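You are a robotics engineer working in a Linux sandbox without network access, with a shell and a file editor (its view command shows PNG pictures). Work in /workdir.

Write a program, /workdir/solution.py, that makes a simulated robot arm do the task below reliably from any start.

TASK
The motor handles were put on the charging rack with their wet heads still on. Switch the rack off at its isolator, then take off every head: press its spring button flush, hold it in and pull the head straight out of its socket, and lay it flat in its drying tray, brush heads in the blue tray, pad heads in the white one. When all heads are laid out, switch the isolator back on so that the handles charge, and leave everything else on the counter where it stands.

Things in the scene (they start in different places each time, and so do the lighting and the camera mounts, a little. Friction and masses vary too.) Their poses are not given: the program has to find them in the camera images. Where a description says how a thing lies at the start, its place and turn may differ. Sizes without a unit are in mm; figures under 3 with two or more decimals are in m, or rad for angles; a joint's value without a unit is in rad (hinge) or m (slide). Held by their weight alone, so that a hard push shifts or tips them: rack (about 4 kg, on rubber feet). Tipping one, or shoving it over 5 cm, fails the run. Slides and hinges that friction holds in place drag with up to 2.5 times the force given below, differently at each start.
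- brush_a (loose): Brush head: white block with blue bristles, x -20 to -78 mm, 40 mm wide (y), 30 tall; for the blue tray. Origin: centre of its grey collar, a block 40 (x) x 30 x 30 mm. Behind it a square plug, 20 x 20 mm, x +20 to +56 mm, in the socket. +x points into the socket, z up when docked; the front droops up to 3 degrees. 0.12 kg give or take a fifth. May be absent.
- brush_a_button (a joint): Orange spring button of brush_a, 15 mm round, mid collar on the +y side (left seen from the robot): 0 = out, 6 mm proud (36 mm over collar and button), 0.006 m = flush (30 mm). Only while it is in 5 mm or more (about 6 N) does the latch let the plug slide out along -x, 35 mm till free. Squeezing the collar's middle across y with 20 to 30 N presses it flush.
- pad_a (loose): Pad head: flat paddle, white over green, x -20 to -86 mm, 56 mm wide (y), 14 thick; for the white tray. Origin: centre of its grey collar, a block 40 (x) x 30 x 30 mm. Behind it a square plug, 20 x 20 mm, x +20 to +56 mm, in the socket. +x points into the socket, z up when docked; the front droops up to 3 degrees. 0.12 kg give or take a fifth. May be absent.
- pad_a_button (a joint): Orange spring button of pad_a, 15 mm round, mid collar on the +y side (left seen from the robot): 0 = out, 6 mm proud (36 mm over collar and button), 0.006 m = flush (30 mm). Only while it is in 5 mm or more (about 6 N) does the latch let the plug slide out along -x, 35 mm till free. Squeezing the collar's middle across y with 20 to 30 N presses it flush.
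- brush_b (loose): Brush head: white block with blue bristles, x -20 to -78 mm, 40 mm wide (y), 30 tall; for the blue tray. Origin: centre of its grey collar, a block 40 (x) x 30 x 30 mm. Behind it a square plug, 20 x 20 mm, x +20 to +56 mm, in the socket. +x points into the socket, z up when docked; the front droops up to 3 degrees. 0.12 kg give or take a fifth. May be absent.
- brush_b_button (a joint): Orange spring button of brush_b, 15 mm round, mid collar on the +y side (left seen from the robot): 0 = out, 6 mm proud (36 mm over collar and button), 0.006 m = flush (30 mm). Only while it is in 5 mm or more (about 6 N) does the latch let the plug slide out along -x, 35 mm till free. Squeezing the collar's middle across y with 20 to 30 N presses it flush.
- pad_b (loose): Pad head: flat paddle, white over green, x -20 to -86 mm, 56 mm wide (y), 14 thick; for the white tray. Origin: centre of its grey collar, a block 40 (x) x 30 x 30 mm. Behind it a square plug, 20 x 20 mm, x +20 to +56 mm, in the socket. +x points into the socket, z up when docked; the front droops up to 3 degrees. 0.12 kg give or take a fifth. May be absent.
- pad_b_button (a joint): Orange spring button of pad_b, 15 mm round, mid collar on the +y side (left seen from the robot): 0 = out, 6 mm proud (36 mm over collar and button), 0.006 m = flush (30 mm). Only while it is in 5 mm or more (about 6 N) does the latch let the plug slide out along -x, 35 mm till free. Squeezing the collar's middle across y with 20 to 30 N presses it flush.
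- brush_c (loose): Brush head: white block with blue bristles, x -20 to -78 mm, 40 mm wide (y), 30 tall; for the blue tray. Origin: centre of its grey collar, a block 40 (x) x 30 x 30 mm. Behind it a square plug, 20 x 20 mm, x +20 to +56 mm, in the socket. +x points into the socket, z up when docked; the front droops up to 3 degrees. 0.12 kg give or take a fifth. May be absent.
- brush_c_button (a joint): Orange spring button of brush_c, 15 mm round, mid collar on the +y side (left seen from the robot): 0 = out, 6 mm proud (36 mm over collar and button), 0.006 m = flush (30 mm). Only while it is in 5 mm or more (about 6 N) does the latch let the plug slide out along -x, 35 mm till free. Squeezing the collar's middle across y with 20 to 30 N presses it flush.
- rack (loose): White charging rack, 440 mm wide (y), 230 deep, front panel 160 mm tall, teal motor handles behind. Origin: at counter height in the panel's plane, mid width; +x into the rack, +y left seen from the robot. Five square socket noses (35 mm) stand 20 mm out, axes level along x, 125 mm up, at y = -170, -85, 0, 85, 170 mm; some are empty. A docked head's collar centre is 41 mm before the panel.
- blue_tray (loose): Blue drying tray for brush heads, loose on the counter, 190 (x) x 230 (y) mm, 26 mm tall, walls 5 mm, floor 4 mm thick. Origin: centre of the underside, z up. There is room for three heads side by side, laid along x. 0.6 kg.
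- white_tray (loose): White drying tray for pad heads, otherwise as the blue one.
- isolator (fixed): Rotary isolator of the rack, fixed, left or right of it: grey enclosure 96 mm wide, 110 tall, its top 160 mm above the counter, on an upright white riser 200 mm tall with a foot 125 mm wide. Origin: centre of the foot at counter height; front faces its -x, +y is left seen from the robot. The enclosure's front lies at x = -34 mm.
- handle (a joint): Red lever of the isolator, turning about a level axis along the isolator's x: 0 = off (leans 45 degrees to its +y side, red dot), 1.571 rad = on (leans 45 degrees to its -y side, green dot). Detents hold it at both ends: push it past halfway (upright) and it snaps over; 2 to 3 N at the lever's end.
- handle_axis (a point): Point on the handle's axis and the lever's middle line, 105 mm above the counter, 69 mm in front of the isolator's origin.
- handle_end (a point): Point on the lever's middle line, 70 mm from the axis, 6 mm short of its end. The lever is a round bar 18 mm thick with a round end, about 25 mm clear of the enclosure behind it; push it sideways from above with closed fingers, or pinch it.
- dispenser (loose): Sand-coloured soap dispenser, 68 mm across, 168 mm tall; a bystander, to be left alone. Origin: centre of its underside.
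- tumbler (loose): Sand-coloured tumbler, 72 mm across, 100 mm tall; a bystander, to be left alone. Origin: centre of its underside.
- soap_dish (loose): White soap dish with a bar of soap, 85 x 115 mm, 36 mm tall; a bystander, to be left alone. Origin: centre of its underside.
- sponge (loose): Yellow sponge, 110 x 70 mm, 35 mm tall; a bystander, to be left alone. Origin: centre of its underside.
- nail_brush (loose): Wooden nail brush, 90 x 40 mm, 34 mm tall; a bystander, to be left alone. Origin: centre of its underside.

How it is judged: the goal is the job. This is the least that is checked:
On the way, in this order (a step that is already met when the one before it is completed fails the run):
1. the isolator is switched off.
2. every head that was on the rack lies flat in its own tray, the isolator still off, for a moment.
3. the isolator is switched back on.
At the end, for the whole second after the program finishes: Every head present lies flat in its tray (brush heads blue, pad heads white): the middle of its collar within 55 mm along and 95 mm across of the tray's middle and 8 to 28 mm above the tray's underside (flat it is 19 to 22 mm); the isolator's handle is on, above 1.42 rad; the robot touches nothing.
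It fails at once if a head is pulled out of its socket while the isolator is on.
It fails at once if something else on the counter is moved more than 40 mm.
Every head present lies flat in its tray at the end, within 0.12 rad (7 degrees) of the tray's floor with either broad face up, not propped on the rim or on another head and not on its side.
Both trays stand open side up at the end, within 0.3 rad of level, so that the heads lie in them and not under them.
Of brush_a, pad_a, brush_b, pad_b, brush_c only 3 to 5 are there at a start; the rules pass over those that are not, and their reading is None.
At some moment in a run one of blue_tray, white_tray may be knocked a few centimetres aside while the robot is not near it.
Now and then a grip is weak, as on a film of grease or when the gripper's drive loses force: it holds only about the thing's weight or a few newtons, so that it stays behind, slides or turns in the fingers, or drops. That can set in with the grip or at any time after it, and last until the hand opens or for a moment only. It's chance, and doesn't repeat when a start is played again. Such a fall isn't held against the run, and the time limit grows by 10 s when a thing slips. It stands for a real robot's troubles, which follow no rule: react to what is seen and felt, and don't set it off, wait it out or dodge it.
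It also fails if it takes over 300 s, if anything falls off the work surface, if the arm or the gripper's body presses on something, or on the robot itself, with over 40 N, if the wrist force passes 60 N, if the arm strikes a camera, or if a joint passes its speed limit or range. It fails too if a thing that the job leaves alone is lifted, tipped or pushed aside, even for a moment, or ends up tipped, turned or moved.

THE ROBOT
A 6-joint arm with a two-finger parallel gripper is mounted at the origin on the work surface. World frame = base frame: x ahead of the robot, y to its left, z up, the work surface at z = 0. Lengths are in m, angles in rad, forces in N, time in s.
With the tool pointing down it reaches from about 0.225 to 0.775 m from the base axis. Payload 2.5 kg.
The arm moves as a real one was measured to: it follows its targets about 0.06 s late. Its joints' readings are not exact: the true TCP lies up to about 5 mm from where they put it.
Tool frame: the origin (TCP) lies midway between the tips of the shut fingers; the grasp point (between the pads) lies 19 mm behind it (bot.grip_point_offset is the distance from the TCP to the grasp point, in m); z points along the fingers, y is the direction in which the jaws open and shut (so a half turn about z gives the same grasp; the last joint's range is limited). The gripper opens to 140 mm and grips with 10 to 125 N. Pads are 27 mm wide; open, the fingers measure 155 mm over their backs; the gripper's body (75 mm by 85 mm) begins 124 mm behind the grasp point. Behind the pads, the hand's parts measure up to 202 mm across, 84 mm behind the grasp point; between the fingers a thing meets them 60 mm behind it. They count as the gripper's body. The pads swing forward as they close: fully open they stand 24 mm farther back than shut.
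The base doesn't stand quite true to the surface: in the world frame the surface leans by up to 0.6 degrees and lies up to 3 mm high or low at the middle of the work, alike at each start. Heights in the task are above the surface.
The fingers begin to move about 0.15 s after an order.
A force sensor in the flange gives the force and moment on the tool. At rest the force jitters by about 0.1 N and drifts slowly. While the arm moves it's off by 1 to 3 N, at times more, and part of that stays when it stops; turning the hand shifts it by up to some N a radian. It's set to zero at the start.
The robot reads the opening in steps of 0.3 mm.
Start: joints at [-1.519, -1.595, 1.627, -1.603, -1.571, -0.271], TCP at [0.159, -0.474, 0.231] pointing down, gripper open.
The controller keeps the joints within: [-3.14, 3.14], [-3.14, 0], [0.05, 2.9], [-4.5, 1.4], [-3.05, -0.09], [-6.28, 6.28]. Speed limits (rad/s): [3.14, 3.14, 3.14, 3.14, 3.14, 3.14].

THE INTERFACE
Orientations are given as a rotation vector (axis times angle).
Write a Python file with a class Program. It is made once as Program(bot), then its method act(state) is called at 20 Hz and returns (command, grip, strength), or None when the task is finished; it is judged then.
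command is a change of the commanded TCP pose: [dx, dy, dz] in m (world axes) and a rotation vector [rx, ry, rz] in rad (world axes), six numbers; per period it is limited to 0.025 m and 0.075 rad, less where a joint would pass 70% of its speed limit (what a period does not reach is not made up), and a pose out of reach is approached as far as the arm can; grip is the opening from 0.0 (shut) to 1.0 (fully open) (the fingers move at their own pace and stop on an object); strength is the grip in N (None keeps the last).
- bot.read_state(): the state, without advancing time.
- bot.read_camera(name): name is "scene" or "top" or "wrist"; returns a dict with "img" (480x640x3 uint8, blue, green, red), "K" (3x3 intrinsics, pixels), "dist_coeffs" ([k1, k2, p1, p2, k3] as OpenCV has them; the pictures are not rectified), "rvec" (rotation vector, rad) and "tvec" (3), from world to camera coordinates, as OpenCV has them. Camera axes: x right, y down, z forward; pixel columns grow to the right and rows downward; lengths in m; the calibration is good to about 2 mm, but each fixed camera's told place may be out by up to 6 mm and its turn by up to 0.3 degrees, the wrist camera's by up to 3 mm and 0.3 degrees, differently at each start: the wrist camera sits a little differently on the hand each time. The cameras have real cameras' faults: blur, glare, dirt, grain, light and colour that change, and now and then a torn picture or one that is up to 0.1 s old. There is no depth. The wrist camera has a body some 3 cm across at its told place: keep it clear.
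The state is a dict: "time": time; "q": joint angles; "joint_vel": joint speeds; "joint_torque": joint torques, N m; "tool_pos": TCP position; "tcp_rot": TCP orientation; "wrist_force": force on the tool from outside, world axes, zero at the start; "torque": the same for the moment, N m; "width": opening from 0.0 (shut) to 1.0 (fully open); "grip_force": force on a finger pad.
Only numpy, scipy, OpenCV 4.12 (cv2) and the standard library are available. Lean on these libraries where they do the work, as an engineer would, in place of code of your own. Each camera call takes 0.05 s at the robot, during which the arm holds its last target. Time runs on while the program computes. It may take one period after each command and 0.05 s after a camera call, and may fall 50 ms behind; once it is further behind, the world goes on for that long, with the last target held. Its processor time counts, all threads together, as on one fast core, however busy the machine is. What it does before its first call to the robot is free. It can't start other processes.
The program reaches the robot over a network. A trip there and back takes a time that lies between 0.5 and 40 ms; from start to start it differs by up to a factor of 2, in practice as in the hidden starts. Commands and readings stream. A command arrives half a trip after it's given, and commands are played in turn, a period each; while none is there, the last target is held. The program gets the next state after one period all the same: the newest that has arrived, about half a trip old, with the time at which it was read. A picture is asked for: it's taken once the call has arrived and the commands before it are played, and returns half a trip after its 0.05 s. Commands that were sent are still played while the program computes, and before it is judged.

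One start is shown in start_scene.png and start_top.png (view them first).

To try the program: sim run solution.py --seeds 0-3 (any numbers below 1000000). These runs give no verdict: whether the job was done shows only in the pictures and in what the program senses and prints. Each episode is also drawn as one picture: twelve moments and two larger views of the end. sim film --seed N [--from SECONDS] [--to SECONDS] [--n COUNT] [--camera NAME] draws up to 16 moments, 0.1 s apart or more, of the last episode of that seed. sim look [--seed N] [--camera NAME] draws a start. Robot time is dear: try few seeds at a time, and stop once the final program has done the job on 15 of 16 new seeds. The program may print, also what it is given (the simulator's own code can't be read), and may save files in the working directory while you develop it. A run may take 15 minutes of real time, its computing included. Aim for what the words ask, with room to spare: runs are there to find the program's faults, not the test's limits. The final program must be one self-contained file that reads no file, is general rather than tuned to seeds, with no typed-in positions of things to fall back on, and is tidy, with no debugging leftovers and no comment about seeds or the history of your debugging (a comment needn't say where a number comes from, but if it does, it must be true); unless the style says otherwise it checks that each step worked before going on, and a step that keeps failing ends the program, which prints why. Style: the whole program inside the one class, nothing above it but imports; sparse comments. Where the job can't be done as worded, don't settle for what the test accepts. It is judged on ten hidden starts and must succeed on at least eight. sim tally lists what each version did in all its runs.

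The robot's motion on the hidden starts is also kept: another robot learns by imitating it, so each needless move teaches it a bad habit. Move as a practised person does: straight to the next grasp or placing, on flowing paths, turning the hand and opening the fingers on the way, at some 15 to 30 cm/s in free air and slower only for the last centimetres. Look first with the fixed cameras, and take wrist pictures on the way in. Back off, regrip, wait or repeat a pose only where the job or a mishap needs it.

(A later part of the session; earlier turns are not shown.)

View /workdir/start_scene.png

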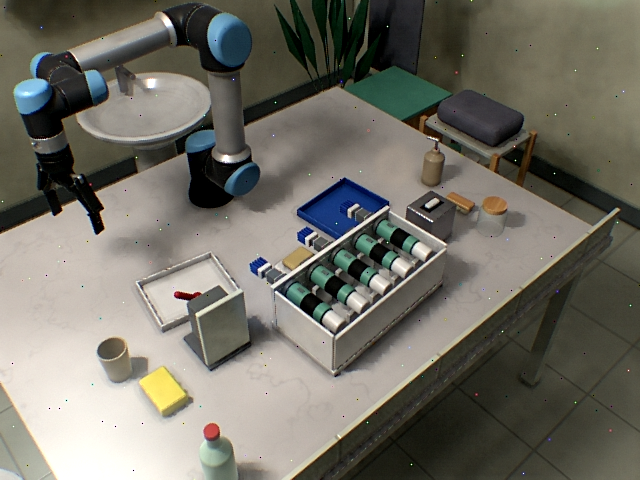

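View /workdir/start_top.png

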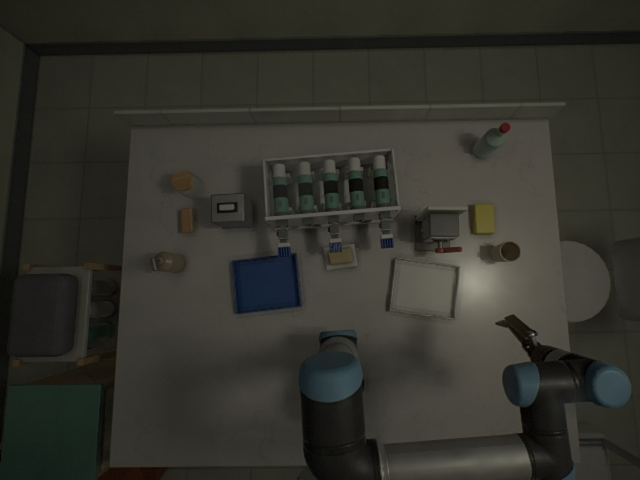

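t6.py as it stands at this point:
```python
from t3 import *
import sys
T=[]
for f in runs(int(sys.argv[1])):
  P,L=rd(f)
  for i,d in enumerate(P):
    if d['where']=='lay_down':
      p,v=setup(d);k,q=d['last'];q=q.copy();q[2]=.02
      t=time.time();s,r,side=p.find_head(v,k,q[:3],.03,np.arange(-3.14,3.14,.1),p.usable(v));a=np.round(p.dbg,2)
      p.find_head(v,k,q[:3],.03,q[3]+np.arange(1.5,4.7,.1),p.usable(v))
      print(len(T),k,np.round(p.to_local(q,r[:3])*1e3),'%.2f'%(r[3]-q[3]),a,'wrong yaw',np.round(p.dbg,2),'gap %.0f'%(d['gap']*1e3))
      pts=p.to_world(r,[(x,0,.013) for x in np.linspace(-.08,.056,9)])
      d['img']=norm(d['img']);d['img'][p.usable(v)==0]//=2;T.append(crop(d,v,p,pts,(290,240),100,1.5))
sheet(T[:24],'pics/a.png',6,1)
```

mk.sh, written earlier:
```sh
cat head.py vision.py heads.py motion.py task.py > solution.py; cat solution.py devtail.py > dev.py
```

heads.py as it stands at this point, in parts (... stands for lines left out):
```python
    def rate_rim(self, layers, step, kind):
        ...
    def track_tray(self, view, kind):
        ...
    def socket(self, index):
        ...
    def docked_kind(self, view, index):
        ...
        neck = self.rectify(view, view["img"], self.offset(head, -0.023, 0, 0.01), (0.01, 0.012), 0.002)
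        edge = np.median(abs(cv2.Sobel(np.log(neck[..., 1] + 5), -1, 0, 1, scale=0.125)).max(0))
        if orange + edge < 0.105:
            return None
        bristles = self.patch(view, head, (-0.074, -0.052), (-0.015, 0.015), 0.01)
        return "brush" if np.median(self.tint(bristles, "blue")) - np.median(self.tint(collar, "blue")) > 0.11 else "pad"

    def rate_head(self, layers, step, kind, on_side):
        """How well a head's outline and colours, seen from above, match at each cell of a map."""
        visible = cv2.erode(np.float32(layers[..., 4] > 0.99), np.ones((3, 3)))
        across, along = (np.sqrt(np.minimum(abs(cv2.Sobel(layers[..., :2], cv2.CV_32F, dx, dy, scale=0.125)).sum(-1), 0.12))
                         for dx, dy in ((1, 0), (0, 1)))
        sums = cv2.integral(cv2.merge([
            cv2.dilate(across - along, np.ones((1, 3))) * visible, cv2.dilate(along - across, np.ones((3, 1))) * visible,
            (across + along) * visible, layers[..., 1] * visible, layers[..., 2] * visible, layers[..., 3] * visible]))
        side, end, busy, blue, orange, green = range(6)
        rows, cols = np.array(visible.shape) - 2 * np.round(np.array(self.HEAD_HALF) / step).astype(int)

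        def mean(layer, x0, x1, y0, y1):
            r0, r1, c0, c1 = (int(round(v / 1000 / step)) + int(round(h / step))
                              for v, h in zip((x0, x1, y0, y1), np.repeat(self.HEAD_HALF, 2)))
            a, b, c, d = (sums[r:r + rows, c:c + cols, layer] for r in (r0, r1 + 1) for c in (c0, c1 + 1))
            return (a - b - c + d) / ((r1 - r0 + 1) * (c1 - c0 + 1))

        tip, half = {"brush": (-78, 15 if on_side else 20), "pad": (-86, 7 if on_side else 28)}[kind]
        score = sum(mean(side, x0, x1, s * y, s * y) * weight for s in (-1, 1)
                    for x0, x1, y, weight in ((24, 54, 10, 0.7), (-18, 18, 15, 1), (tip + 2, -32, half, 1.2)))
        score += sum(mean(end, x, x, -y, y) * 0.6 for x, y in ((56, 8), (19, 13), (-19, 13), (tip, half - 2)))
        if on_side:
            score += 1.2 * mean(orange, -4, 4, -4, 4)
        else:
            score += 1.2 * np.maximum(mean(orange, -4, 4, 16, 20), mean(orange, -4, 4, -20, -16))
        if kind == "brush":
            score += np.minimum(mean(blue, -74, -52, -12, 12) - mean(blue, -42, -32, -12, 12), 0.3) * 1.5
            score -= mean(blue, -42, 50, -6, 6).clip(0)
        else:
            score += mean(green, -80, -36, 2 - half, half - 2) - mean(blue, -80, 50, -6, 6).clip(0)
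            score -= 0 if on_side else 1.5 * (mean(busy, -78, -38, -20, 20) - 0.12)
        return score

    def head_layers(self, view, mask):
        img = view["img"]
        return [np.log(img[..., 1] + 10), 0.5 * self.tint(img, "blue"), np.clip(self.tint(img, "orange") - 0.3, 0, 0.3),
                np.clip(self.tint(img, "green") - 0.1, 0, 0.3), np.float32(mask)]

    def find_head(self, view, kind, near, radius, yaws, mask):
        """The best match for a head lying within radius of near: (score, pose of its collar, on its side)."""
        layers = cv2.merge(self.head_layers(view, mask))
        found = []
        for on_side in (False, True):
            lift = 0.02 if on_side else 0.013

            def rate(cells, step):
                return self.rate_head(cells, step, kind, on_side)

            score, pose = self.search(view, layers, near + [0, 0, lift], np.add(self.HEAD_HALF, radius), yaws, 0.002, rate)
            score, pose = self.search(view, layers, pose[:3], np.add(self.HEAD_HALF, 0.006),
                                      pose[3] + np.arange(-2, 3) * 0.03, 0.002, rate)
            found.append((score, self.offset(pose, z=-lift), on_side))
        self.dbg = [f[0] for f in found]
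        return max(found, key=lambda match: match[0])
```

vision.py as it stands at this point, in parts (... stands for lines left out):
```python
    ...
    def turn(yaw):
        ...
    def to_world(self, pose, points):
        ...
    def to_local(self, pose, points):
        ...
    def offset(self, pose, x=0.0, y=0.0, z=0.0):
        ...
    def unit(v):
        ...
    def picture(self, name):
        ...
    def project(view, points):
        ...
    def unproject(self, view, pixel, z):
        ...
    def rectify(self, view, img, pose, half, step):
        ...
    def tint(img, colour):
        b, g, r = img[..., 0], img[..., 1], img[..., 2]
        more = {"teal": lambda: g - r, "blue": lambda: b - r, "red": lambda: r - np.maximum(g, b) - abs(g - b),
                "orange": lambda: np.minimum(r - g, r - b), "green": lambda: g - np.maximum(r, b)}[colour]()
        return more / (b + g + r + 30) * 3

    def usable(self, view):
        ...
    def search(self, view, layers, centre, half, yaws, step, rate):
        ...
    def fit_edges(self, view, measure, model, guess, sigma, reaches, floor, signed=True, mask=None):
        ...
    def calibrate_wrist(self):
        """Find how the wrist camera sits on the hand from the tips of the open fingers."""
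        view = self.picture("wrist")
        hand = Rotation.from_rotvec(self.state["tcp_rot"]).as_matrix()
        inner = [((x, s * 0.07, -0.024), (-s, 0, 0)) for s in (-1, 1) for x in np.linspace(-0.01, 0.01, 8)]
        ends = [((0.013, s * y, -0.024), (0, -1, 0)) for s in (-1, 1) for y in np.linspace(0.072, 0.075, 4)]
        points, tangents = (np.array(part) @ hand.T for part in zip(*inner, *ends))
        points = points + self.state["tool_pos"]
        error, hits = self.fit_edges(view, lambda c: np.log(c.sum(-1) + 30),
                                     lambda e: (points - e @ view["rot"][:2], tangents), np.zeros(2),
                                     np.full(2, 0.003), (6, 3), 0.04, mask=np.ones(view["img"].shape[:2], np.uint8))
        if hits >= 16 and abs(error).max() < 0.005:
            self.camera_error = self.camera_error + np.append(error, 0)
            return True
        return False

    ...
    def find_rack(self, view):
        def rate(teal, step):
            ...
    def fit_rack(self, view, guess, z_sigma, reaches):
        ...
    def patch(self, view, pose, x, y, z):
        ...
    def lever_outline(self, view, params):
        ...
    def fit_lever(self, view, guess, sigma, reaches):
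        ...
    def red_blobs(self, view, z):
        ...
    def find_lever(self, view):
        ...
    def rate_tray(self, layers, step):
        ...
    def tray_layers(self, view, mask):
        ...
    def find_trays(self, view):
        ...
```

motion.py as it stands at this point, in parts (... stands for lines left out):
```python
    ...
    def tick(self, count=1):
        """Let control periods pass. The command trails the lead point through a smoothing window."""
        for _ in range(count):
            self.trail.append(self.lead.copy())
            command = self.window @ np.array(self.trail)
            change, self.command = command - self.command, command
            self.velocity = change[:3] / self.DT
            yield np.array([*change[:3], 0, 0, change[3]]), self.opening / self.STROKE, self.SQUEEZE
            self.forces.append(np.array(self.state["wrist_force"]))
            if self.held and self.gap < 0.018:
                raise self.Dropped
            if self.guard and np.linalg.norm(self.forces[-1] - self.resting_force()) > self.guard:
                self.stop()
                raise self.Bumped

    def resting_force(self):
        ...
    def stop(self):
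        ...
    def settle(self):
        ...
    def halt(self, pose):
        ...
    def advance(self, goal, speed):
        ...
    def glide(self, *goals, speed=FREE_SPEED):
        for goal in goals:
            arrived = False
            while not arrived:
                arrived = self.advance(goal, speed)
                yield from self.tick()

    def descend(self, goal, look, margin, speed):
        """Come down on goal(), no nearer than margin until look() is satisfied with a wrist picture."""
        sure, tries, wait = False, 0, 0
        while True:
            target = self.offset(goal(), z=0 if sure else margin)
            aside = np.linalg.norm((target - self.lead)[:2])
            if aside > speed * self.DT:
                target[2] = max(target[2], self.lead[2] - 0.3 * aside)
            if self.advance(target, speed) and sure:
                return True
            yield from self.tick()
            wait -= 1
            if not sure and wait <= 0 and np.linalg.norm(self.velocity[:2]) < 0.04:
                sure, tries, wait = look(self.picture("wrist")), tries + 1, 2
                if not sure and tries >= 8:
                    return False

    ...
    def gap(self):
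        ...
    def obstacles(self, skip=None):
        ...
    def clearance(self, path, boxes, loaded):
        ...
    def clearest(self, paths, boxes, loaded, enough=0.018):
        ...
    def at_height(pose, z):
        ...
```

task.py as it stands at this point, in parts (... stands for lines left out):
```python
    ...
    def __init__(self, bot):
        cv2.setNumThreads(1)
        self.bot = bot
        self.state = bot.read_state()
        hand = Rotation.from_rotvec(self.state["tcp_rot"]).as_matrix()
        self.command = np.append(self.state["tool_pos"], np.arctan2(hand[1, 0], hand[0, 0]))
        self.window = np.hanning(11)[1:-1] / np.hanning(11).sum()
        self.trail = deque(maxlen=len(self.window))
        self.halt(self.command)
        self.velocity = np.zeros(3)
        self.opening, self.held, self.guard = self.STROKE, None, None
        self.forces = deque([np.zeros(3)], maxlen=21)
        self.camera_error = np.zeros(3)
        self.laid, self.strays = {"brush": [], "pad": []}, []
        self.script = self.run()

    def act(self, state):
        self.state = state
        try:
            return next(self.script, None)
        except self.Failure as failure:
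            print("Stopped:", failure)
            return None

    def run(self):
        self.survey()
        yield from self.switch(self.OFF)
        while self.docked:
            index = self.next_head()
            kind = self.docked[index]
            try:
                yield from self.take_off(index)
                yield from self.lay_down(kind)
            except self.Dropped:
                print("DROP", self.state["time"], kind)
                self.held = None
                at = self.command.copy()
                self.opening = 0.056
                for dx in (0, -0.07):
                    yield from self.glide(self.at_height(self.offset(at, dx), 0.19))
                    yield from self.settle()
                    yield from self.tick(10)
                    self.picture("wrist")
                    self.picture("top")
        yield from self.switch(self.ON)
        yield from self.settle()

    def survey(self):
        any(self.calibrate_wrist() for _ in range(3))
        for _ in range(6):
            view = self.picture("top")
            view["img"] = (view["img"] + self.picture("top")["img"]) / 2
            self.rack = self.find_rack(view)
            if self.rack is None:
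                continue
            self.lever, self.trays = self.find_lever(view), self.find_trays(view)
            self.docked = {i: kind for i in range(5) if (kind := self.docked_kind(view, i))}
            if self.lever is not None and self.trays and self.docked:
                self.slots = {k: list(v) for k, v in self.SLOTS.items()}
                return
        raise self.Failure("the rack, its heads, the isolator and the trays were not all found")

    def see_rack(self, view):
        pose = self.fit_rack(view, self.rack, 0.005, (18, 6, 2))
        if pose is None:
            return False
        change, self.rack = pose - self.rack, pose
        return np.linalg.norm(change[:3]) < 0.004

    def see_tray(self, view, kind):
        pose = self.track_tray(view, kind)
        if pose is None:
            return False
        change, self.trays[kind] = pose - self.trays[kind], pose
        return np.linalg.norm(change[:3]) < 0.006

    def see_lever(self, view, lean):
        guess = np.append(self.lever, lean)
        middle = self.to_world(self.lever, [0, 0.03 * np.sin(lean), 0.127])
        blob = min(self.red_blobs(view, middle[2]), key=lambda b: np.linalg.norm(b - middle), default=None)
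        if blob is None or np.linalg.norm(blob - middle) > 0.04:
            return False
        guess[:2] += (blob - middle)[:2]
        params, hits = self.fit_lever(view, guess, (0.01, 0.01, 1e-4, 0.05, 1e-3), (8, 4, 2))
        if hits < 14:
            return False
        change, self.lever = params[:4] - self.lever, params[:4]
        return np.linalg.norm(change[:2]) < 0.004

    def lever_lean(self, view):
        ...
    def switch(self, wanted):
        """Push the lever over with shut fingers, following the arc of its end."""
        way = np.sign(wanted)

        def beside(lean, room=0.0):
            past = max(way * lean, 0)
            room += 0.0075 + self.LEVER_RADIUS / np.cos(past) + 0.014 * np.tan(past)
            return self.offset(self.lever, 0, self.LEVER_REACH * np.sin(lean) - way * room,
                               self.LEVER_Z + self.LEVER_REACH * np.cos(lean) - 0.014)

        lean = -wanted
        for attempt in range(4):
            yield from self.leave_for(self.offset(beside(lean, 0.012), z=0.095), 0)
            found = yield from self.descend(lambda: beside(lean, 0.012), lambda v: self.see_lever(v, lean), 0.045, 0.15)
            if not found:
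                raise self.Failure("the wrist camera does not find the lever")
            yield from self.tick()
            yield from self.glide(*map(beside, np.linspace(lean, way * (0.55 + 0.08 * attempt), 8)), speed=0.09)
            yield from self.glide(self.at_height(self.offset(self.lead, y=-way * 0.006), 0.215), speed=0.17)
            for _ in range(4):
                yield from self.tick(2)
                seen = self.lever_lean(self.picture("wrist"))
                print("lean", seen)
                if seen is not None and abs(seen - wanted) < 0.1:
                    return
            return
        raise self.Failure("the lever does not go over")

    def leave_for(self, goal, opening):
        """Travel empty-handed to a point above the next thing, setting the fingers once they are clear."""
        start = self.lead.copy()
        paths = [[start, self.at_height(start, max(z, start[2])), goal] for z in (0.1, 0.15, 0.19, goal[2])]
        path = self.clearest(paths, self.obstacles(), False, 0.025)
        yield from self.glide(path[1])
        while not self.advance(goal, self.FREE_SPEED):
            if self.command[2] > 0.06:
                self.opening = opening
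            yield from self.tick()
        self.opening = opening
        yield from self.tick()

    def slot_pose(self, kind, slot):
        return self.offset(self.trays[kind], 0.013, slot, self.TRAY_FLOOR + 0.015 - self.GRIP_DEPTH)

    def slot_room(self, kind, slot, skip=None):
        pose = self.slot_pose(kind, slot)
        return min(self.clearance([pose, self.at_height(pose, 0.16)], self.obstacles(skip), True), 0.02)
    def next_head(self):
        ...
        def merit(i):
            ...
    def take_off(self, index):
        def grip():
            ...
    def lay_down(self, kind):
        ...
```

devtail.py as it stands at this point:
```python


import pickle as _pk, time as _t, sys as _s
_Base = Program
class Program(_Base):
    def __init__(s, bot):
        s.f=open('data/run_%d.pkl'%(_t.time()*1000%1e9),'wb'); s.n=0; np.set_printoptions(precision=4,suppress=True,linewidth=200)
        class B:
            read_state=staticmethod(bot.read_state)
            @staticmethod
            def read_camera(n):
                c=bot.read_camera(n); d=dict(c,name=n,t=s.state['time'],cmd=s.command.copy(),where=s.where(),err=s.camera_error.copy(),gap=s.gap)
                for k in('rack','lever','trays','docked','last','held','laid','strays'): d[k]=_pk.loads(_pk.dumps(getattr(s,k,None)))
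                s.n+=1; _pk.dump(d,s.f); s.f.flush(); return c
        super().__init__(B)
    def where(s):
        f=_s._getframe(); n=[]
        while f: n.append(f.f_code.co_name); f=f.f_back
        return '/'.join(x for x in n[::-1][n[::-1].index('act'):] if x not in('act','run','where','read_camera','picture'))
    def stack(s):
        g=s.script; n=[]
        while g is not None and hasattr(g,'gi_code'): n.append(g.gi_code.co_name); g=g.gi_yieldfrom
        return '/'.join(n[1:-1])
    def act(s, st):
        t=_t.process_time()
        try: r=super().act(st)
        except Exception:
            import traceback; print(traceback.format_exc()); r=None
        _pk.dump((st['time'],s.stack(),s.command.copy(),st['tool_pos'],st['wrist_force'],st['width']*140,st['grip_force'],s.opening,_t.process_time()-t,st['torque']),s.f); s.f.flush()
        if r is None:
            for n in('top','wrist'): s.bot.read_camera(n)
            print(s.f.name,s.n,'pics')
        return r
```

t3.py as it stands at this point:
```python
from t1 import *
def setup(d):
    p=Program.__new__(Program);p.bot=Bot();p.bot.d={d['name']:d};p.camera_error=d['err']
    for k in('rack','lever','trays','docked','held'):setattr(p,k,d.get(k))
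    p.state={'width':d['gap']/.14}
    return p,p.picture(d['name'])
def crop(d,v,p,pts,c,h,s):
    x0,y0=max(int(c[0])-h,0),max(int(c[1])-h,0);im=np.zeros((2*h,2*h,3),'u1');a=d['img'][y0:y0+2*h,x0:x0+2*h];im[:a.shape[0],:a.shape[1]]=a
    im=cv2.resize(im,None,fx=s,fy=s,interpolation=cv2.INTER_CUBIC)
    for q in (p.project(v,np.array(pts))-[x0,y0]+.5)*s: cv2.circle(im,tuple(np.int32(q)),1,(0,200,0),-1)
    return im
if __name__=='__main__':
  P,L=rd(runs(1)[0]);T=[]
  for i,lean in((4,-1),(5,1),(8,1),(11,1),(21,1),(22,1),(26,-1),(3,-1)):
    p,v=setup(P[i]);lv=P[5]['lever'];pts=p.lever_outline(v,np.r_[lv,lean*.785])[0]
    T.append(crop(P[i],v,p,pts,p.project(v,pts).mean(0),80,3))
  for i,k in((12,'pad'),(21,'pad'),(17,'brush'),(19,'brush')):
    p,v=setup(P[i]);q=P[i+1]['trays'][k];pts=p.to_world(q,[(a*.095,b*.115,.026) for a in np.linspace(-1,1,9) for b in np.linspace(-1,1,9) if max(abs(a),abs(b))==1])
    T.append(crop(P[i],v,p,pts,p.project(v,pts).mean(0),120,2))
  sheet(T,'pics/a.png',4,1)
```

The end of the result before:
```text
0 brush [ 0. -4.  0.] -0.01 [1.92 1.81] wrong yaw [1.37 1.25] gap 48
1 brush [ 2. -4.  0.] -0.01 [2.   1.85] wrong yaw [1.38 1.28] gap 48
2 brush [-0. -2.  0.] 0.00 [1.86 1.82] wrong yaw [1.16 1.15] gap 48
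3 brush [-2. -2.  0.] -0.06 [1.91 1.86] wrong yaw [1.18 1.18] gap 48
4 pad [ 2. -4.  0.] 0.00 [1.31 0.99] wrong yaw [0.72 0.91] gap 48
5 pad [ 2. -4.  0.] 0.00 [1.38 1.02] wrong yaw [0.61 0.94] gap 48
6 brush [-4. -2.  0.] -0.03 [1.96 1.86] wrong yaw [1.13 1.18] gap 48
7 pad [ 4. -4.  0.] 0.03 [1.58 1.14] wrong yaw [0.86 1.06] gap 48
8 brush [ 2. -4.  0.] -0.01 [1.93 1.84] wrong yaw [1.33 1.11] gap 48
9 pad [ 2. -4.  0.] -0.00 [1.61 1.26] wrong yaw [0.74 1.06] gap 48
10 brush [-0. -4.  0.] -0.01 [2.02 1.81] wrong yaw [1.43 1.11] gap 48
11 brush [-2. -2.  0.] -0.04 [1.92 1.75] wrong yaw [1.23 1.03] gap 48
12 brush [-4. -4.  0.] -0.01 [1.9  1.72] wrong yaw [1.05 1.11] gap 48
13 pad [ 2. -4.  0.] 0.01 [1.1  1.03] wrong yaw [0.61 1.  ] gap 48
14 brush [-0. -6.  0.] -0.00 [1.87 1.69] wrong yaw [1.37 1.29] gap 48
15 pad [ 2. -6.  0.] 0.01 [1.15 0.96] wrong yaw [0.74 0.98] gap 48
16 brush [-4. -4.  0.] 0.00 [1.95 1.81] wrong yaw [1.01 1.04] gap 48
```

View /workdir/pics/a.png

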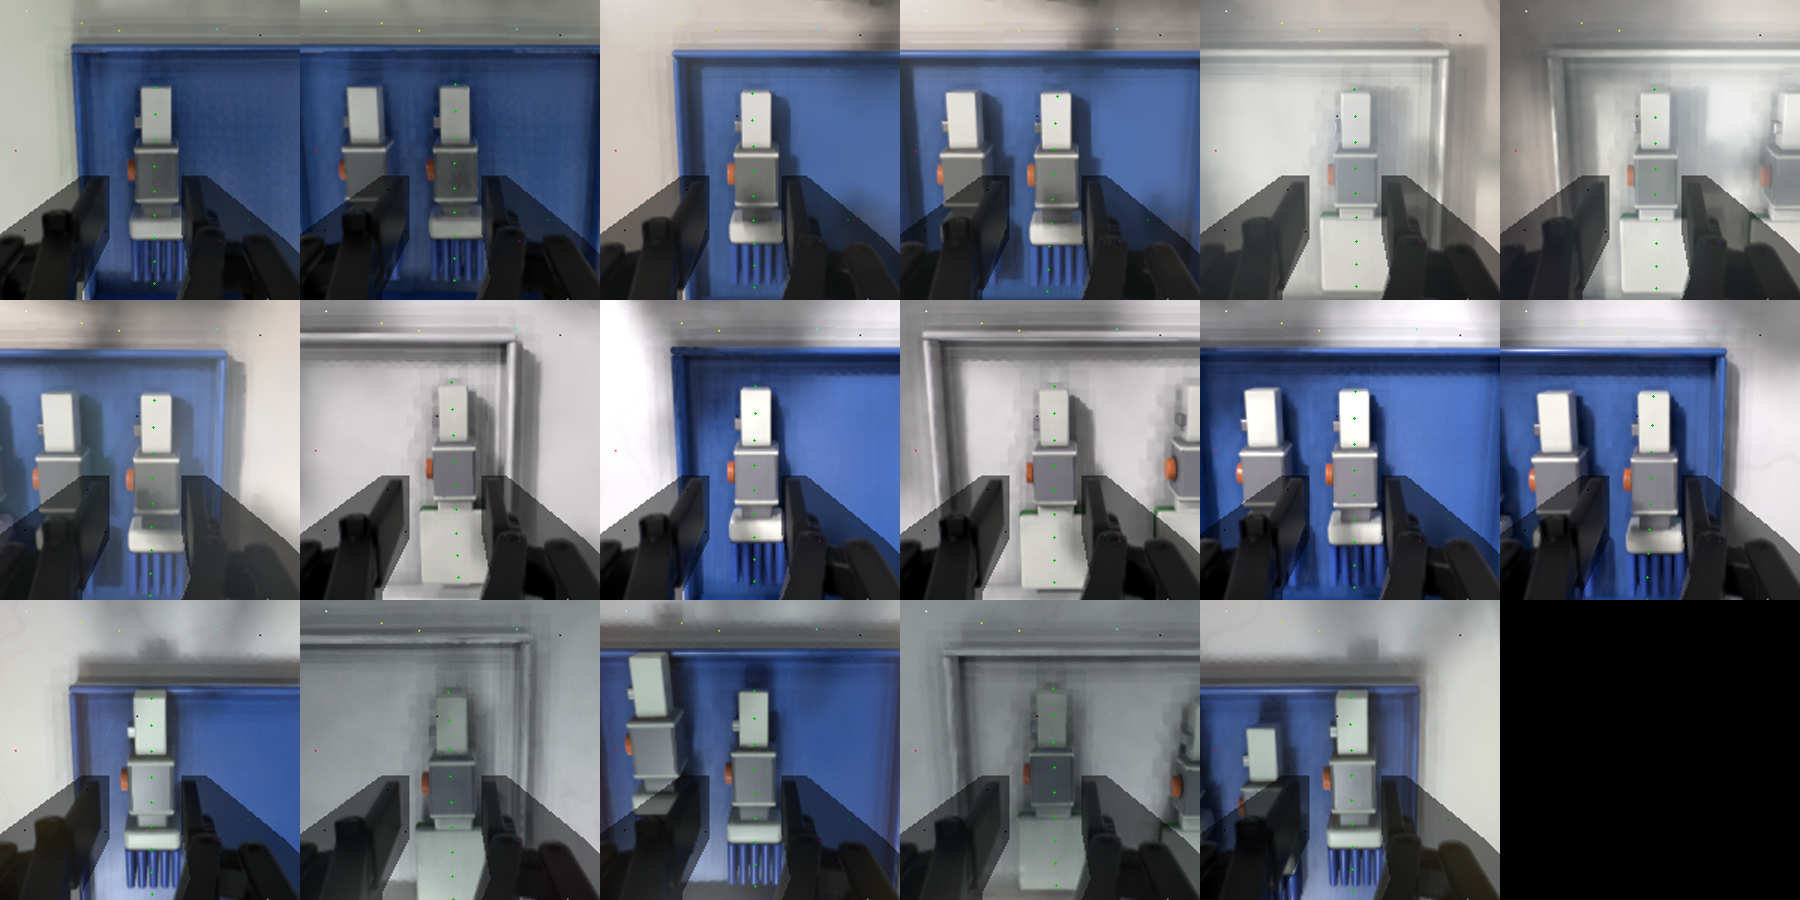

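```bash
cd /workdir; python3 - <<'E'
s=open('heads.py').read()
s=s.replace('''    def rate_head(''','''    def button_shift(self, view, index):
        """How far a head stands out of its socket, by its button; None where no button shows."""
        centre = self.offset(self.socket(index), -0.018, 0.02, 0.001)
        strip = self.rectify(view, view["img"], centre, (0.03, 0.006), 0.001)
        shown = self.rectify(view, self.usable(view), centre, (0.03, 0.006), 0.001) > 0
        orange = (self.tint(strip, "orange") > 0.4) & (self.tint(strip, "yellow") > 0.1) & shown
        return 0.048 - 0.001 * np.nonzero(orange)[0].mean() if 25 < orange.sum() < 260 else None

    def seat_in_hand(self, view, flipped):
        """How far the held head has slid along the hand's x; None if it has turned or isn't seen."""
        way = -1 if flipped else 1
        edges = [((x, y, 0.015), (1, 0, 0)) for x in (0.016, 0.018, 0.02) for y in (-0.015, 0.015)]
        edges += [((x, y, 0.01), (1, 0, 0)) for x in np.linspace(0.028, 0.052, 7) for y in (-0.01, 0.01)]
        edges += [((x, y, z), (0, 1, 0)) for x, z in ((0.056, 0.01), (0.0165, 0.015), (-0.0165, 0.015))
                  for y in np.linspace(-0.007, 0.007, 6)]
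        points, tangents = (np.array(part) * [way, 1, 1] for part in zip(*edges))
        hand = Rotation.from_rotvec(self.state["tcp_rot"]).as_matrix() * [1, -1, -1]
        mount = view["eye"] - (self.CAMERA_MOUNT @ hand.T + self.camera_error @ view["rot"])
        return None

    def rate_head(''')
s=s[:s.index("    def seat_in_hand")]+'''    def seat_in_hand(self, view):
        """How far the held head has slid along the hand's x; None if it has turned or isn't seen."""
        edges = [((x, y, 0.01), (1, 0, 0)) for x in np.linspace(0.028, 0.052, 7) for y in (-0.01, 0.01)]
        edges += [((0.055, y, 0.01), (0, 1, 0)) for y in np.linspace(-0.007, 0.007, 7)]
        edges += [((x, y, 0.015), (0, 1, 0)) for x in (-0.0165, 0.0165) for y in np.linspace(-0.009, 0.009, 7)]
        points, tangents = (np.array(part, float) for part in zip(*edges))
        slides = np.arange(-0.012, 0.0241, 0.001)
        points = points + [0, 0, 0.008] + slides[:, None, None] * [1, 0, 0]
        grid = np.float32(self.project(self.hand_view, points))
        tone = np.log(view["img"].sum(-1) + 30)
        across, along = (cv2.remap(cv2.dilate(abs(cv2.Sobel(tone, -1, dx, dy, scale=0.125)), np.ones((2 * dy + 1, 4 * dx + 1))),
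                                   grid, None, cv2.INTER_LINEAR) for dx, dy in ((1, 0), (0, 1)))
        strength = np.where(tangents[:, 0] > 0, across, along).reshape(len(slides), -1, 7)
        score = np.log(np.minimum(np.median(strength, -1), 0.06) + 0.002).mean(1)
        self.dbg = np.exp(score.max()), slides[score.argmax()]
        return slides[score.argmax()] if np.exp(score.max()) > 0.02 else None

'''+s[s.index("    def rate_head("):]
s=s.replace("for x in np.linspace(0.028, 0.052, 7) for y in (-0.01, 0.01)]\n        edges += [((0.055","for y in (-0.01, 0.01) for x in np.linspace(0.028, 0.052, 7)]\n        edges += [((0.055")
s=s.replace('''layers[..., 3] * visible]))
        side, end, busy, blue, orange, green = range(6)''','''layers[..., 3] * visible,
            layers[..., 0]]))
        side, end, busy, blue, orange, green, tone = range(7)''')
s=s.replace('''        if on_side:
            score += 1.2 * mean(orange, -4, 4, -4, 4)
        else:
            score += 1.2 * np.maximum(''','''        score += np.clip(mean(tone, 26, 52, -6, 6) - mean(tone, -12, 12, -10, 10), -0.3, 0.25)
        if on_side:
            score += 1.5 * mean(orange, -4, 4, -4, 4) - 0.1
        else:
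            score += 1.5 * np.maximum(''')
a=s.index("    def head_layers");b=s.index("    def find_head")
s=s[:a]+s[b:]
s=s.replace("""        layers = cv2.merge(self.head_layers(view, mask))
""","""        img = view["img"]
        layers = cv2.merge([np.log(img[..., 1] + 10), 0.5 * self.tint(img, "blue"),
                            np.clip(self.tint(img, "orange") - 0.3, 0, 0.3) * (self.tint(img, "yellow") > 0.1),
                            np.clip(self.tint(img, "green") - 0.1, 0, 0.3), np.float32(mask)])
""")
open('heads.py','w').write(s)
s=open('vision.py').read()
a=s.index('        more = {"teal"');b=s.index("        return more")
s=s[:a]+'''        more = {"teal": lambda: g - r, "blue": lambda: b - r, "yellow": lambda: g - b,
                "red": lambda: r - np.maximum(g, b) - abs(g - b), "orange": lambda: r - np.maximum(g, b),
                "green": lambda: g - np.maximum(r, b)}[colour]()
'''+s[b:]
s=s.replace('''        if hits >= 16 and abs(error).max() < 0.005:
            self.camera_error = self.camera_error + np.append(error, 0)
            return True
        return False
''','''        found = hits >= 16 and abs(error).max() < 0.006
        if found:
            self.camera_error = np.append(error, 0)
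        self.hand_view = {"eye": self.to_local(self.command, view["eye"] + self.camera_error @ view["rot"]),
                          "M": view["M"] @ self.turn(self.command[3])}
        return found
''')
open('vision.py','w').write(s)
s=open('motion.py').read()
s=s.replace('''            yield np.array([*change[:3], 0, 0, change[3]]), self.opening / self.STROKE, self.SQUEEZE
''','''            before, self.rot = self.rot, Rotation.from_euler("xz", [np.pi + self.roll, command[3]])
            yield np.append(change[:3], (self.rot * before.inv()).as_rotvec()), self.opening / self.STROKE, self.squeeze
''').replace("self.gap < 0.018","self.gap < 0.022")
s=s.replace('''    def descend(''','''    def feel_down(self, z, speed, limit=4.5):
        """Creep down to z; True if something is touched on the way."""
        rest, bottom = self.resting_force(), self.at_height(self.lead, z)
        while self.command[2] > z + 3e-4:
            self.advance(bottom, speed)
            yield from self.tick()
            if (self.forces[-1] - rest)[2] > limit:
                self.stop()
                return True
        return False

    def roll_to(self, roll):
        start = self.roll
        for share in np.linspace(0, np.pi, 30):
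            self.roll = start + (roll - start) * (1 - np.cos(share)) / 2
            yield from self.tick()

    def descend(''')
open('motion.py','w').write(s)

s=open('task.py').read()
s=s.replace('''        hand = Rotation.from_rotvec(self.state["tcp_rot"]).as_matrix()
        self.command = np.append(self.state["tool_pos"], np.arctan2(hand[1, 0], hand[0, 0]))
''','''        self.rot, self.roll = Rotation.from_rotvec(self.state["tcp_rot"]), 0.0
        self.command = np.append(self.state["tool_pos"], self.rot.as_euler("xyz")[2])
''').replace("self.opening, self.held, self.guard = self.STROKE, None, None","self.opening, self.squeeze = self.STROKE, self.SQUEEZE\n        self.held, self.guard = None, None")
a=s.index("    def run(self)");b=s.index("    def survey")
s=s[:a]+'''    def run(self):
        self.survey()
        yield from self.switch(self.OFF)
        mishaps = 0
        while self.docked or self.strays:
            try:
                yield from self.move_one()
            except (self.Dropped, self.Bumped) as mishap:
                mishaps += 1
                print(f"{type(mishap).__name__} at {self.state['time']:.1f} s")
                if mishaps > 10:
                    raise self.Failure("heads keep slipping or sticking") from None
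                yield from self.let_go()
        yield from self.switch(self.ON)
        yield from self.settle()

    def move_one(self):
        if any(stray["pose"] is None for stray in self.strays):
            yield from self.take_stock()
            return
        for stray in self.strays:
            grip = self.stray_grip(stray)
            room = self.clearance([grip, self.at_height(grip, 0.2)], self.obstacles(), False)
            if not self.docked or (room > 0.01 and not stray["on_side"]):
                yield from self.pick_up(stray)
                break
        else:
            yield from self.take_off(self.next_head())
        if self.held:
            yield from self.lay_down()

    def let_go(self):
        """After a mishap, open the fingers and note where a head may have ended up."""
        held, self.held, self.guard = self.held, None, None
        self.opening, self.squeeze = 0.056, self.SQUEEZE
        self.lead = self.command + np.append(self.velocity * 0.2, 0) * [1, 1, 0, 0]
        if held and held["socket"] is None:
            self.lose(held["kind"], self.lead[:2].copy())
        yield from self.tick(4)
        if self.roll:
            yield from self.glide(self.at_height(self.lead, 0.1), speed=0.1)
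            yield from self.roll_to(0)

    def lose(self, kind, near):
        """A head has to be looked for, and so have those it may have disturbed."""
        for other, tray in self.trays.items():
            if np.linalg.norm(tray[:2] - near) < 0.2:
                self.strays += [{"kind": other, "near": self.to_world(tray, pose[:3])[:2], "pose": None}
                                for pose in self.laid[other]]
                self.laid[other] = []
        self.strays.append({"kind": kind, "near": near, "pose": None})

'''+s[b:]
s=s.replace('''and self.trays and self.docked:
                self.slots = {k: list(v) for k, v in self.SLOTS.items()}
''','''and self.trays and len(self.docked) >= 3:
                self.doubted = set(range(5)) - set(self.docked)
''')
a=s.index("    def see_rack");b=s.index("    def see_lever")
s=s[:a]+'''    def see_rack(self, view):
        pose = self.fit_rack(view, self.rack, 0.005, (18, 6, 2))
        if pose is None:
            return False
        change, self.rack = pose - self.rack, pose
        self.spot_missed(view)
        return np.linalg.norm(change[:3]) < 0.004

    def spot_missed(self, view):
        for index in sorted(self.doubted):
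            shift = self.button_shift(view, index)
            if shift is not None and abs(shift) < 0.006:
                self.doubted.remove(index)
                self.docked[index] = self.docked_kind(view, index) or "pad"

    def see_tray(self, view, kind):
        pose = self.track_tray(view, kind)
        if pose is None:
            return False
        change, self.trays[kind] = pose - self.trays[kind], pose
        return np.linalg.norm(change[:2]) < 0.016 and abs(change[2]) < 0.004

'''+s[b:]
a=s.index("        lean = -wanted");b=s.index("    def leave_for")
s=s[:a]+'''        lean = -wanted
        for attempt in range(4):
            yield from self.leave_for(self.offset(beside(lean, 0.012), z=0.095), 0)
            if not (yield from self.descend(lambda: beside(lean, 0.012), lambda v: self.see_lever(v, lean), 0.045,
                                            0.03 if attempt else 0.15)):
                raise self.Failure("the wrist camera does not find the lever")
            yield from self.tick()
            try:
                self.guard = 30
                yield from self.glide(*map(beside, np.linspace(lean, way * (0.55 + 0.06 * attempt), 8)), speed=0.09)
            except self.Bumped:
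                print("The lever resists")
            self.guard = None
            yield from self.glide(self.at_height(self.offset(self.lead, y=-way * 0.006), 0.215), speed=0.17)
            leans = []
            for _ in range(5):
                yield from self.tick(2)
                seen = self.lever_lean(self.picture("wrist"))
                self.dbg = seen
                if seen is not None and way * seen > 0.68:
                    return
                leans += [] if seen is None else [seen]
            if not leans:
                raise self.Failure("the lever is not seen after the push")
            lean = np.clip(np.median(leans), self.ON, self.OFF)
        raise self.Failure("the lever does not go over")

'''+s[b:]
s=s[:s.index("    def slot_pose")]+'''    def footprint(self, kind, pose, room=0.0):
        """The corners of a head's parts, seen from above."""
        tip, half = (-0.078, 0.02) if kind == "brush" else (-0.086, 0.028)
        return [np.float32(self.to_world(pose, [(x0 - room, -y - room, 0), (x0 - room, y + room, 0),
                                                (x1 + room, y + room, 0), (x1 + room, -y - room, 0)]))
                for x0, x1, y in ((tip, -0.028, half), (-0.028, 0.02, 0.02), (0.02, 0.056, 0.01))]

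    def overlap(self, kind, pose, others, room):
        return any(cv2.intersectConvexConvex(a[:, :2].copy(), b[:, :2].copy())[0] > 1e-6 for other in others
                   for a in self.footprint(kind, pose, room) for b in self.footprint(kind, other))

    def free_slots(self, kind, laid):
        return [y for y in self.SLOTS[kind] if not self.overlap(kind, np.array([0.013, y, 0, 0]), laid, 0.011)]

    def accept(self, kind, pose):
        """Count a head as laid if it is clear of its tray's rim and of other heads, and leaves room for the rest."""
        tray = self.trays[kind]
        local = np.append(self.to_local(tray, pose[:3]), pose[3] - tray[3])
        to_come = [*self.docked.values(), *(stray["kind"] for stray in self.strays)].count(kind)
        flat = ((abs(np.vstack(self.footprint(kind, local))[:, :2]) < self.TRAY_HALF - 0.006).all()
                and (abs(local[:2]) < (0.048, 0.088)).all() and not self.overlap(kind, local, self.laid[kind], 0.001))
        if flat and len(self.free_slots(kind, self.laid[kind] + [local])) >= to_come:
            self.laid[kind].append(local)
            return True
        return False

    def slot_pose(self, kind, slot, ahead=0.013):
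        """The hand's pose for a slot. The button, springing out, nudges the head to -y."""
        return self.offset(self.trays[kind], ahead, slot + 0.002, self.TRAY_FLOOR + 0.015 - self.GRIP_DEPTH)

    def slot_room(self, kind, slot, skip=None):
        pose = self.slot_pose(kind, slot)
        return round(min(self.clearance([pose, self.at_height(pose, 0.16)], self.obstacles(skip), True), 0.02), 3)

    def next_head(self):
        """The head with the roomiest way down into its tray, and of those the nearest."""
        def merit(i):
            kind = self.docked[i]
            room = max((self.slot_room(kind, y, i) for y in self.free_slots(kind, self.laid[kind])), default=-1)
            return room, -np.linalg.norm(self.socket(i)[:2] - self.lead[:2])
        return max(self.docked, key=merit)

    def close_fingers(self, until):
        """Close to a firm grip narrower than until; False if the fingers meet instead."""
        self.opening = 0
        yield from self.settle()
        for _ in range(20):
            yield from self.tick()
            if self.gap < 0.022:
                return False
            if self.gap < until and self.state["grip_force"] > 15:
                return True
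        raise self.Bumped

    def take_off(self, index):
        kind, shift = self.docked[index], 0.0

        def grip():
            return self.offset(self.socket(index), -shift, 0, -self.GRIP_DEPTH)

        def look(view):
            nonlocal kind, shift
            sure = self.see_rack(view)
            seen = self.button_shift(view, index)
            self.dbg = seen
            if sure and index in self.tried:
                shift = None if seen is None else max(seen, 0)
            elif sure and self.docked_kind(view, index) == "brush":
                kind = self.docked[index] = "brush"
            gone, shift = shift is None, shift or 0.0
            looks.append(gone)
            return sure and not gone

        looks = []
        yield from self.leave_for(self.offset(grip(), z=0.1), 0.056)
        there = yield from self.descend(grip, look, 0.04, 0.14)
        if not there and not any(looks):
            raise self.Failure("the wrist camera does not find the rack")
        if there:
            yield from self.tick(4)
            there = yield from self.close_fingers(0.03)
        if not there:
            self.opening = 0.056
            del self.docked[index]
            if index in self.tried:
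                self.lose(kind, self.offset(self.socket(index), -0.05)[:2])
            return
        self.tried.add(index)
        self.held, self.guard = {"kind": kind, "socket": index, "flipped": False, "on_side": False}, 18
        yield from self.glide(self.offset(self.lead, -0.01), speed=0.05)
        yield from self.glide(self.offset(self.lead, shift - 0.05), speed=0.1)
        self.held["socket"], self.guard = None, 25
        del self.docked[index]

    def lay_down(self):
        kind, on_side = self.held["kind"], self.held["on_side"]
        ahead, careful = -0.013 if self.held["flipped"] else 0.013, self.lead[2] < 0.1
        slots = self.free_slots(kind, self.laid[kind])
        if not slots:
            raise self.Failure(f"there is no room in the tray for another {kind} head")
        slot = max(slots, key=lambda y: (self.slot_room(kind, y), abs(y),
                                         np.linalg.norm(self.slot_pose(kind, y)[:2] - self.lead[:2])))
        start, end = self.lead.copy(), self.slot_pose(kind, slot, ahead)
        turns = [(0, 0.12), (0, 0.19)] if careful else [(0.03, 0.145), (0.07, 0.15), (0.11, 0.15), (0.035, 0.19)]
        path = self.clearest([[start, self.at_height(self.offset(start, -back), high), self.at_height(end, over)]
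                              for back, high in turns for over in (0.16, 0.195)], self.obstacles(), True)
        yield from self.glide(path[1], speed=0.18)
        yield from self.glide(path[2])
        before, slide, margin = self.trays[kind].copy(), 0.0, 0.11 if careful else 0.007

        def look(view):
            nonlocal slide, margin
            sure = self.see_tray(view, kind)
            self.spot_missed(view)
            seat = 0.0 if careful else self.seat_in_hand(view)
            slide = seat if seat and abs(seat) > 0.004 else 0.0
            if seat is None or slide:
                margin = 0.11
            elif self.laid[kind] and np.linalg.norm((self.trays[kind] - before)[:2]) > 0.012:
                margin = max(margin, 0.04)
            return sure

        if not (yield from self.descend(lambda: self.offset(self.slot_pose(kind, slot, ahead - slide), z=margin),
                                        look, 0.06 if margin < 0.1 else 0, 0.18)):
            raise self.Failure("the wrist camera does not find the tray")
        floor = self.slot_pose(kind, slot)[2]
        if on_side:
            yield from self.roll_to(np.copysign(0.9, self.lead[1]))
            yield from self.feel_down(floor + 0.02, 0.02)
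        elif margin > 0.01:
            self.squeeze = 12  # lets a head that sits askew give way
            if not (yield from self.feel_down(floor + 0.04, 0.05, 10)):
                yield from self.feel_down(floor - 0.002, 0.016, 8)
        else:
            yield from self.feel_down(floor + 0.002, 0.012, 4)
        self.dbg = "touch %.1f" % ((self.command[2] - floor) * 1e3), kind, slide, margin
        propped = self.command[2] > floor + 0.012
        head = self.offset(self.lead, slide) + [0, 0, 0, np.pi * self.held["flipped"]]
        self.opening, self.held, self.guard = 0.07 if on_side else 0.048, None, None
        for _ in range(20):
            yield from self.tick()
            if self.gap > 0.033:
                break
        self.squeeze = self.SQUEEZE
        if on_side:
            yield from self.tick(6)
        yield from self.glide(self.at_height(self.lead, 0.14), speed=0.22)
        if on_side:
            yield from self.roll_to(0)
        for _ in range(0 if propped else 3):
            view = self.picture("wrist")
            score, pose, tipped = self.find_head(view, kind, self.at_height(head, floor + self.GRIP_DEPTH)[:3], 0.016,
                                                 head[3] + np.array([-0.1, 0, 0.1]), self.usable(view))
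            self.dbg2 = score, tipped
            if score > self.MATCH and not tipped and self.accept(kind, pose):
                return
            yield from self.tick(2)
        self.lose(kind, head[:2])

    def take_stock(self):
        """Look for the heads whose place isn't known, from above where they were lost."""
        near = next(stray["near"] for stray in reversed(self.strays) if stray["pose"] is None)
        for dx, dy in ((0, 0), (-0.1, 0), (0, 0.12), (0, -0.12), (0.08, 0)):
            spot = near + (dx, dy)
            base = spot - (0.07, 0)
            yield from self.leave_for(np.array([*base * max(1, 0.26 / np.linalg.norm(base)), 0.21, 0]), 0.056)
            yield from self.settle()
            yield from self.tick(4)
            view = self.picture("wrist")
            for kind in self.trays:
                if np.linalg.norm(self.trays[kind][:2] - spot) < 0.17:
                    self.see_tray(view, kind)
            for stray in [s for s in self.strays if s["pose"] is None and np.linalg.norm(s["near"] - near) < 0.25]:
                score, pose, on_side = self.find_head(view, stray["kind"], np.append(spot, self.rack[2] + 0.018), 0.14,
                                                      np.arange(-np.pi, np.pi, 0.12), self.unclaimed(view))
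                self.dbg3 = stray["kind"], score, pose, on_side, self.dbg
                if score > self.MATCH:
                    self.strays = [s for s in self.strays if s is not stray]
                    if on_side or not self.accept(stray["kind"], pose):
                        self.strays.append({**stray, "pose": pose, "on_side": on_side})
            if not any(s["pose"] is None and np.linalg.norm(s["near"] - near) < 0.25 for s in self.strays):
                return
        raise self.Failure("a fallen head is not found")

    def unclaimed(self, view):
        """The usable pixels, without the heads whose place is known."""
        known = [(kind, self.socket(i)) for i, kind in self.docked.items()]
        known += [(stray["kind"], stray["pose"]) for stray in self.strays if stray["pose"] is not None]
        known += [(kind, np.append(self.to_world(self.trays[kind], pose[:3]), pose[3] + self.trays[kind][3]))
                  for kind, poses in self.laid.items() for pose in poses]
        mask = self.usable(view)
        for kind, pose in known:
            for corners in self.footprint(kind, self.offset(pose, z=0.01), 0.003):
                cv2.fillPoly(mask, [np.int32(self.project(view, corners))], 0)
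        return mask

    def stray_grip(self, stray):
        pose = stray["pose"]
        in_tray = any((abs(self.to_local(tray, pose[:3])[:2]) < self.TRAY_HALF).all() for tray in self.trays.values())
        return np.array([*pose[:2], self.rack[2] + 0.007 + self.TRAY_FLOOR * in_tray,
                         (pose[3] + np.pi / 2) % np.pi - np.pi / 2])

    def pick_up(self, stray):
        kind, yaw = stray["kind"], self.stray_grip(stray)[3]

        def grip():
            pose = self.stray_grip(stray)
            return np.append(pose[:3], yaw + (pose[3] - yaw + np.pi / 2) % np.pi - np.pi / 2)

        def look(view):
            old = stray["pose"]
            score, pose, _ = self.find_head(view, kind, old[:3], 0.024, old[3] + np.arange(-2, 3) * 0.1, self.usable(view))
            self.dbg3 = "refine", score, pose, self.dbg
            if score > self.MATCH:
                stray["pose"] = pose
            return score > self.MATCH and np.linalg.norm((pose - old)[:2]) < 0.005

        yield from self.leave_for(self.at_height(grip(), 0.19), 0.058)
        got = yield from self.descend(lambda: self.at_height(grip(), 0.065), look, 0.04, 0.15)
        self.strays = [s for s in self.strays if s is not stray]
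        self.strays.append({"kind": kind, "near": stray["pose"][:2], "pose": None})
        if got:
            if (yield from self.feel_down(grip()[2], 0.018)):
                self.lead[2] += 0.002
            got = yield from self.close_fingers(0.05)
        if not got:
            raise self.Bumped
        self.strays.pop()
        self.held = {"kind": kind, "socket": None, "on_side": stray["on_side"],
                     "flipped": np.cos(stray["pose"][3] - yaw) < 0}
'''
s=s.replace('self.laid, self.strays = {"brush": [], "pad": []}, []','self.laid, self.strays, self.tried = {"brush": [], "pad": []}, [], set()')
open('task.py','w').write(s)
s=open('head.py').read()
s=s.replace("    LEVER_Z,","    MATCH = 1.1  # the least score at which a head counts as seen\n    LEVER_Z,")
open('head.py','w').write(s)
s=open('devtail.py').read()
s=s.replace("    def where(s)",'''    def __setattr__(s,k,v):
        if k in('dbg2','dbg3') or (k=='dbg' and _s._getframe(1).f_code.co_name in VERB): print('  %.1f'%s.state['time'],_s._getframe(1).f_code.co_name,_fmt(v))
        object.__setattr__(s,k,v)
    def where(s)''').replace("_Base = Program","""_Base = Program
VERB=('switch','lay_down','look','seat_in_hand')
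def _fmt(v):
    if isinstance(v,(tuple,list)): return ' '.join(map(_fmt,v))
    return '%.3f'%v if isinstance(v,(float,np.floating)) else str(v)
DROPS=0""")
s=s.replace("        _pk.dump((st['time']","""        if r is not None and DROPS:
            if s.held and s.held['socket'] is None:
                if not hasattr(s,'rng'): s.rng=np.random.default_rng(int(s.rack[0]*1e6)); s.left=DROPS; s.cnt=None
                if s.cnt is None: s.cnt=s.rng.integers(0,45) if s.left and s.rng.random()<.7 else 1e9
                s.cnt-=1
                if s.cnt==-1: s.left-=1; print('  forced drop',st['time'],st['tool_pos'])
                if -s.rng.integers(4,5)<=s.cnt<0: r=(r[0],.33,r[2])
            elif hasattr(s,'rng'): s.cnt=None
        _pk.dump((st['time']""")
open('devtail.py','w').write(s)
E
cat >> mk.sh <<'E'
sed 's/^DROPS=0/DROPS=3/' dev.py > devdrop.py
E
sh mk.sh; sed -i "s/p.state={'width'/p.hand_view=None;p.state={'width'/" t3.py; cat > t7.py <<'E'
from t3 import *
import sys
for f in runs(int(sys.argv[1])):
  P,L=rd(f);p,v=setup(P[0]);p.command=P[0]['cmd'];p.state=load(0)['state'];p.calibrate_wrist();hv=p.hand_view;o=[];b=[]
  for d in P:
    if 'lay_down/' in d['where']:
      p,v=setup(d);p.hand_view=hv;p.seat_in_hand(v);o.append('%.3f/%.0f'%(p.dbg[0],p.dbg[1]*1e3))
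    if 'descend' in d['where'] and 'switch' not in d['where']:
      p,v=setup(d)
      if 'take_off' in d['where']:p.rack=p.fit_rack(v,p.rack,.005,(18,6,2))
      b.append(d['where'][0]+':'+','.join(('*' if i in d['docked'] else '')+('-' if (x:=p.button_shift(v,i)) is None else '%.0f'%(x*1e3)) for i in range(5)))
  print(*o);print(*b)
E
python3 t7.py 4; python3 t6.py 4
```

```text
0.062/-2 0.062/-2 0.059/1 0.059/1 0.058/-1 0.057/1 0.058/1
t:*1,*-,*-,*-,*- t:*1,*-,*-,*-,*- l:-,*-,*-,*-,*-4 t:-,*0,*0,*-1,*0 t:-,*0,*0,*-0,*0 l:-,*-,*-,*-0,- t:-,*0,*-1,*0,- l:-,*-,*-,-,- l:-,*-,*-,-,- l:-,*-,*-,-,- l:-,*-,*-,-,- l:-,*-,*-,-,-
0.062/0 0.062/0 0.062/-1 0.052/0 0.054/4 0.058/-2 0.062/-1
t:*0,*-0,*-1,*-0,*-0 t:*0,*-0,*-1,*-1,*-1 l:*-,*-,*-,*-,- l:*-,*-,*-,*-,- t:*1,*0,*0,*0,- l:*-,*-,*-,-,- t:*1,*0,*0,-,- l:*-,*-,-,-,- l:*-,*-,-,-,- t:*-,*-,-,-,- l:-,*-,-,-,- t:-,*-,-,-,- l:-,-,-,-,-
0.046/0 0.044/-1 0.062/2 0.039/2 0.043/2 0.043/2 0.040/2 0.062/1 0.061/2
t:*-0,*-0,*-0,*-1,*-1 t:*-0,*-0,*-1,*-1,*-1 l:*-,*-,*-,*-,- l:*-,*-,*-,*-,- t:*1,*1,*-,*-,- l:-,*-,*-3,*-3,- t:-,*0,*-0,*-0,- l:-,*-,*-,-,- l:-,*-,*-,-,- l:-,*-,*-,-,- l:-,*-,*-,-,- t:-,*1,*-,-,- l:-,-,*-1,-,- t:-,-,*0,-,- l:-,-,-,-,-
0.056/-2 0.056/-2 0.056/-2 0.061/2 0.062/2 0.062/2 0.057/2 0.062/-2 0.062/-2 0.051/0 0.053/0 0.052/-3 0.057/-2
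t:*2,*-,*-,*-,*- t:*1,*-,*-,*-,*- l:-,*-,*-,*-,*- l:-,*-,*-,*-,*- l:-,*-,*-,*-,*- t:-,*1,*0,*0,*- t:-,*0,*0,*0,*- l:-,*-,*-,*-,- l:-,*-,*-,*-,- l:-,*-,*-,*-,- l:-,*-,*-,*-,- t:-,*2,*-,*-,- t:-,*2,*-,*-,- l:-,-,*-,*-,- l:-,-,*-,*-,- t:-,-,*1,*1,- l:-,-,*-,-,- l:-,-,*-,-,- t:-,-,*1,-,- l:-,-,-,-,- l:-,-,-,-,-
0 brush [ 0. -4.  0.] -0.01 [2.18 1.96] wrong yaw [1.63 1.37] gap 48
1 brush [ 2. -4.  0.] -0.01 [2.3 2. ] wrong yaw [1.66 1.32] gap 48
2 brush [-0. -2.  0.] 0.00 [2.14 1.97] wrong yaw [1.25 1.02] gap 48
3 brush [-0. -2.  0.] -0.06 [2.19 2.01] wrong yaw [1.32 1.05] gap 48
4 pad [ 2. -4.  0.] 0.00 [1.56 1.14] wrong yaw [0.79 1.06] gap 48
5 pad [ 2. -4.  0.] 0.00 [1.63 1.17] wrong yaw [0.89 1.09] gap 48
6 brush [-4. -2.  0.] -0.03 [2.21 2.01] wrong yaw [1.31 1.19] gap 48
7 pad [ 4. -4.  0.] 0.03 [1.89 1.29] wrong yaw [1.13 1.21] gap 48
8 brush [ 2. -4.  0.] -0.01 [2.21 1.99] wrong yaw [1.34 1.04] gap 48
9 pad [ 2. -4.  0.] -0.00 [1.92 1.41] wrong yaw [1.05 1.21] gap 48
10 brush [-0. -4.  0.] -0.01 [2.31 1.96] wrong yaw [1.31 0.93] gap 48
11 brush [-0. -4.  0.] -0.01 [2.2 1.9] wrong yaw [1.18 1.01] gap 48
12 brush [-4. -4.  0.] -0.01 [2.16 1.87] wrong yaw [1.21 1.27] gap 48
13 pad [ 2. -4.  0.] 0.01 [1.37 1.18] wrong yaw [0.89 1.15] gap 48
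14 brush [-0. -6.  0.] -0.00 [2.1  1.84] wrong yaw [1.47 1.28] gap 48
15 pad [ 2. -6.  0.] 0.01 [1.41 1.11] wrong yaw [0.99 1.13] gap 48
16 brush [-4. -4.  0.] 0.00 [2.21 1.96] wrong yaw [0.98 1.16] gap 48
```

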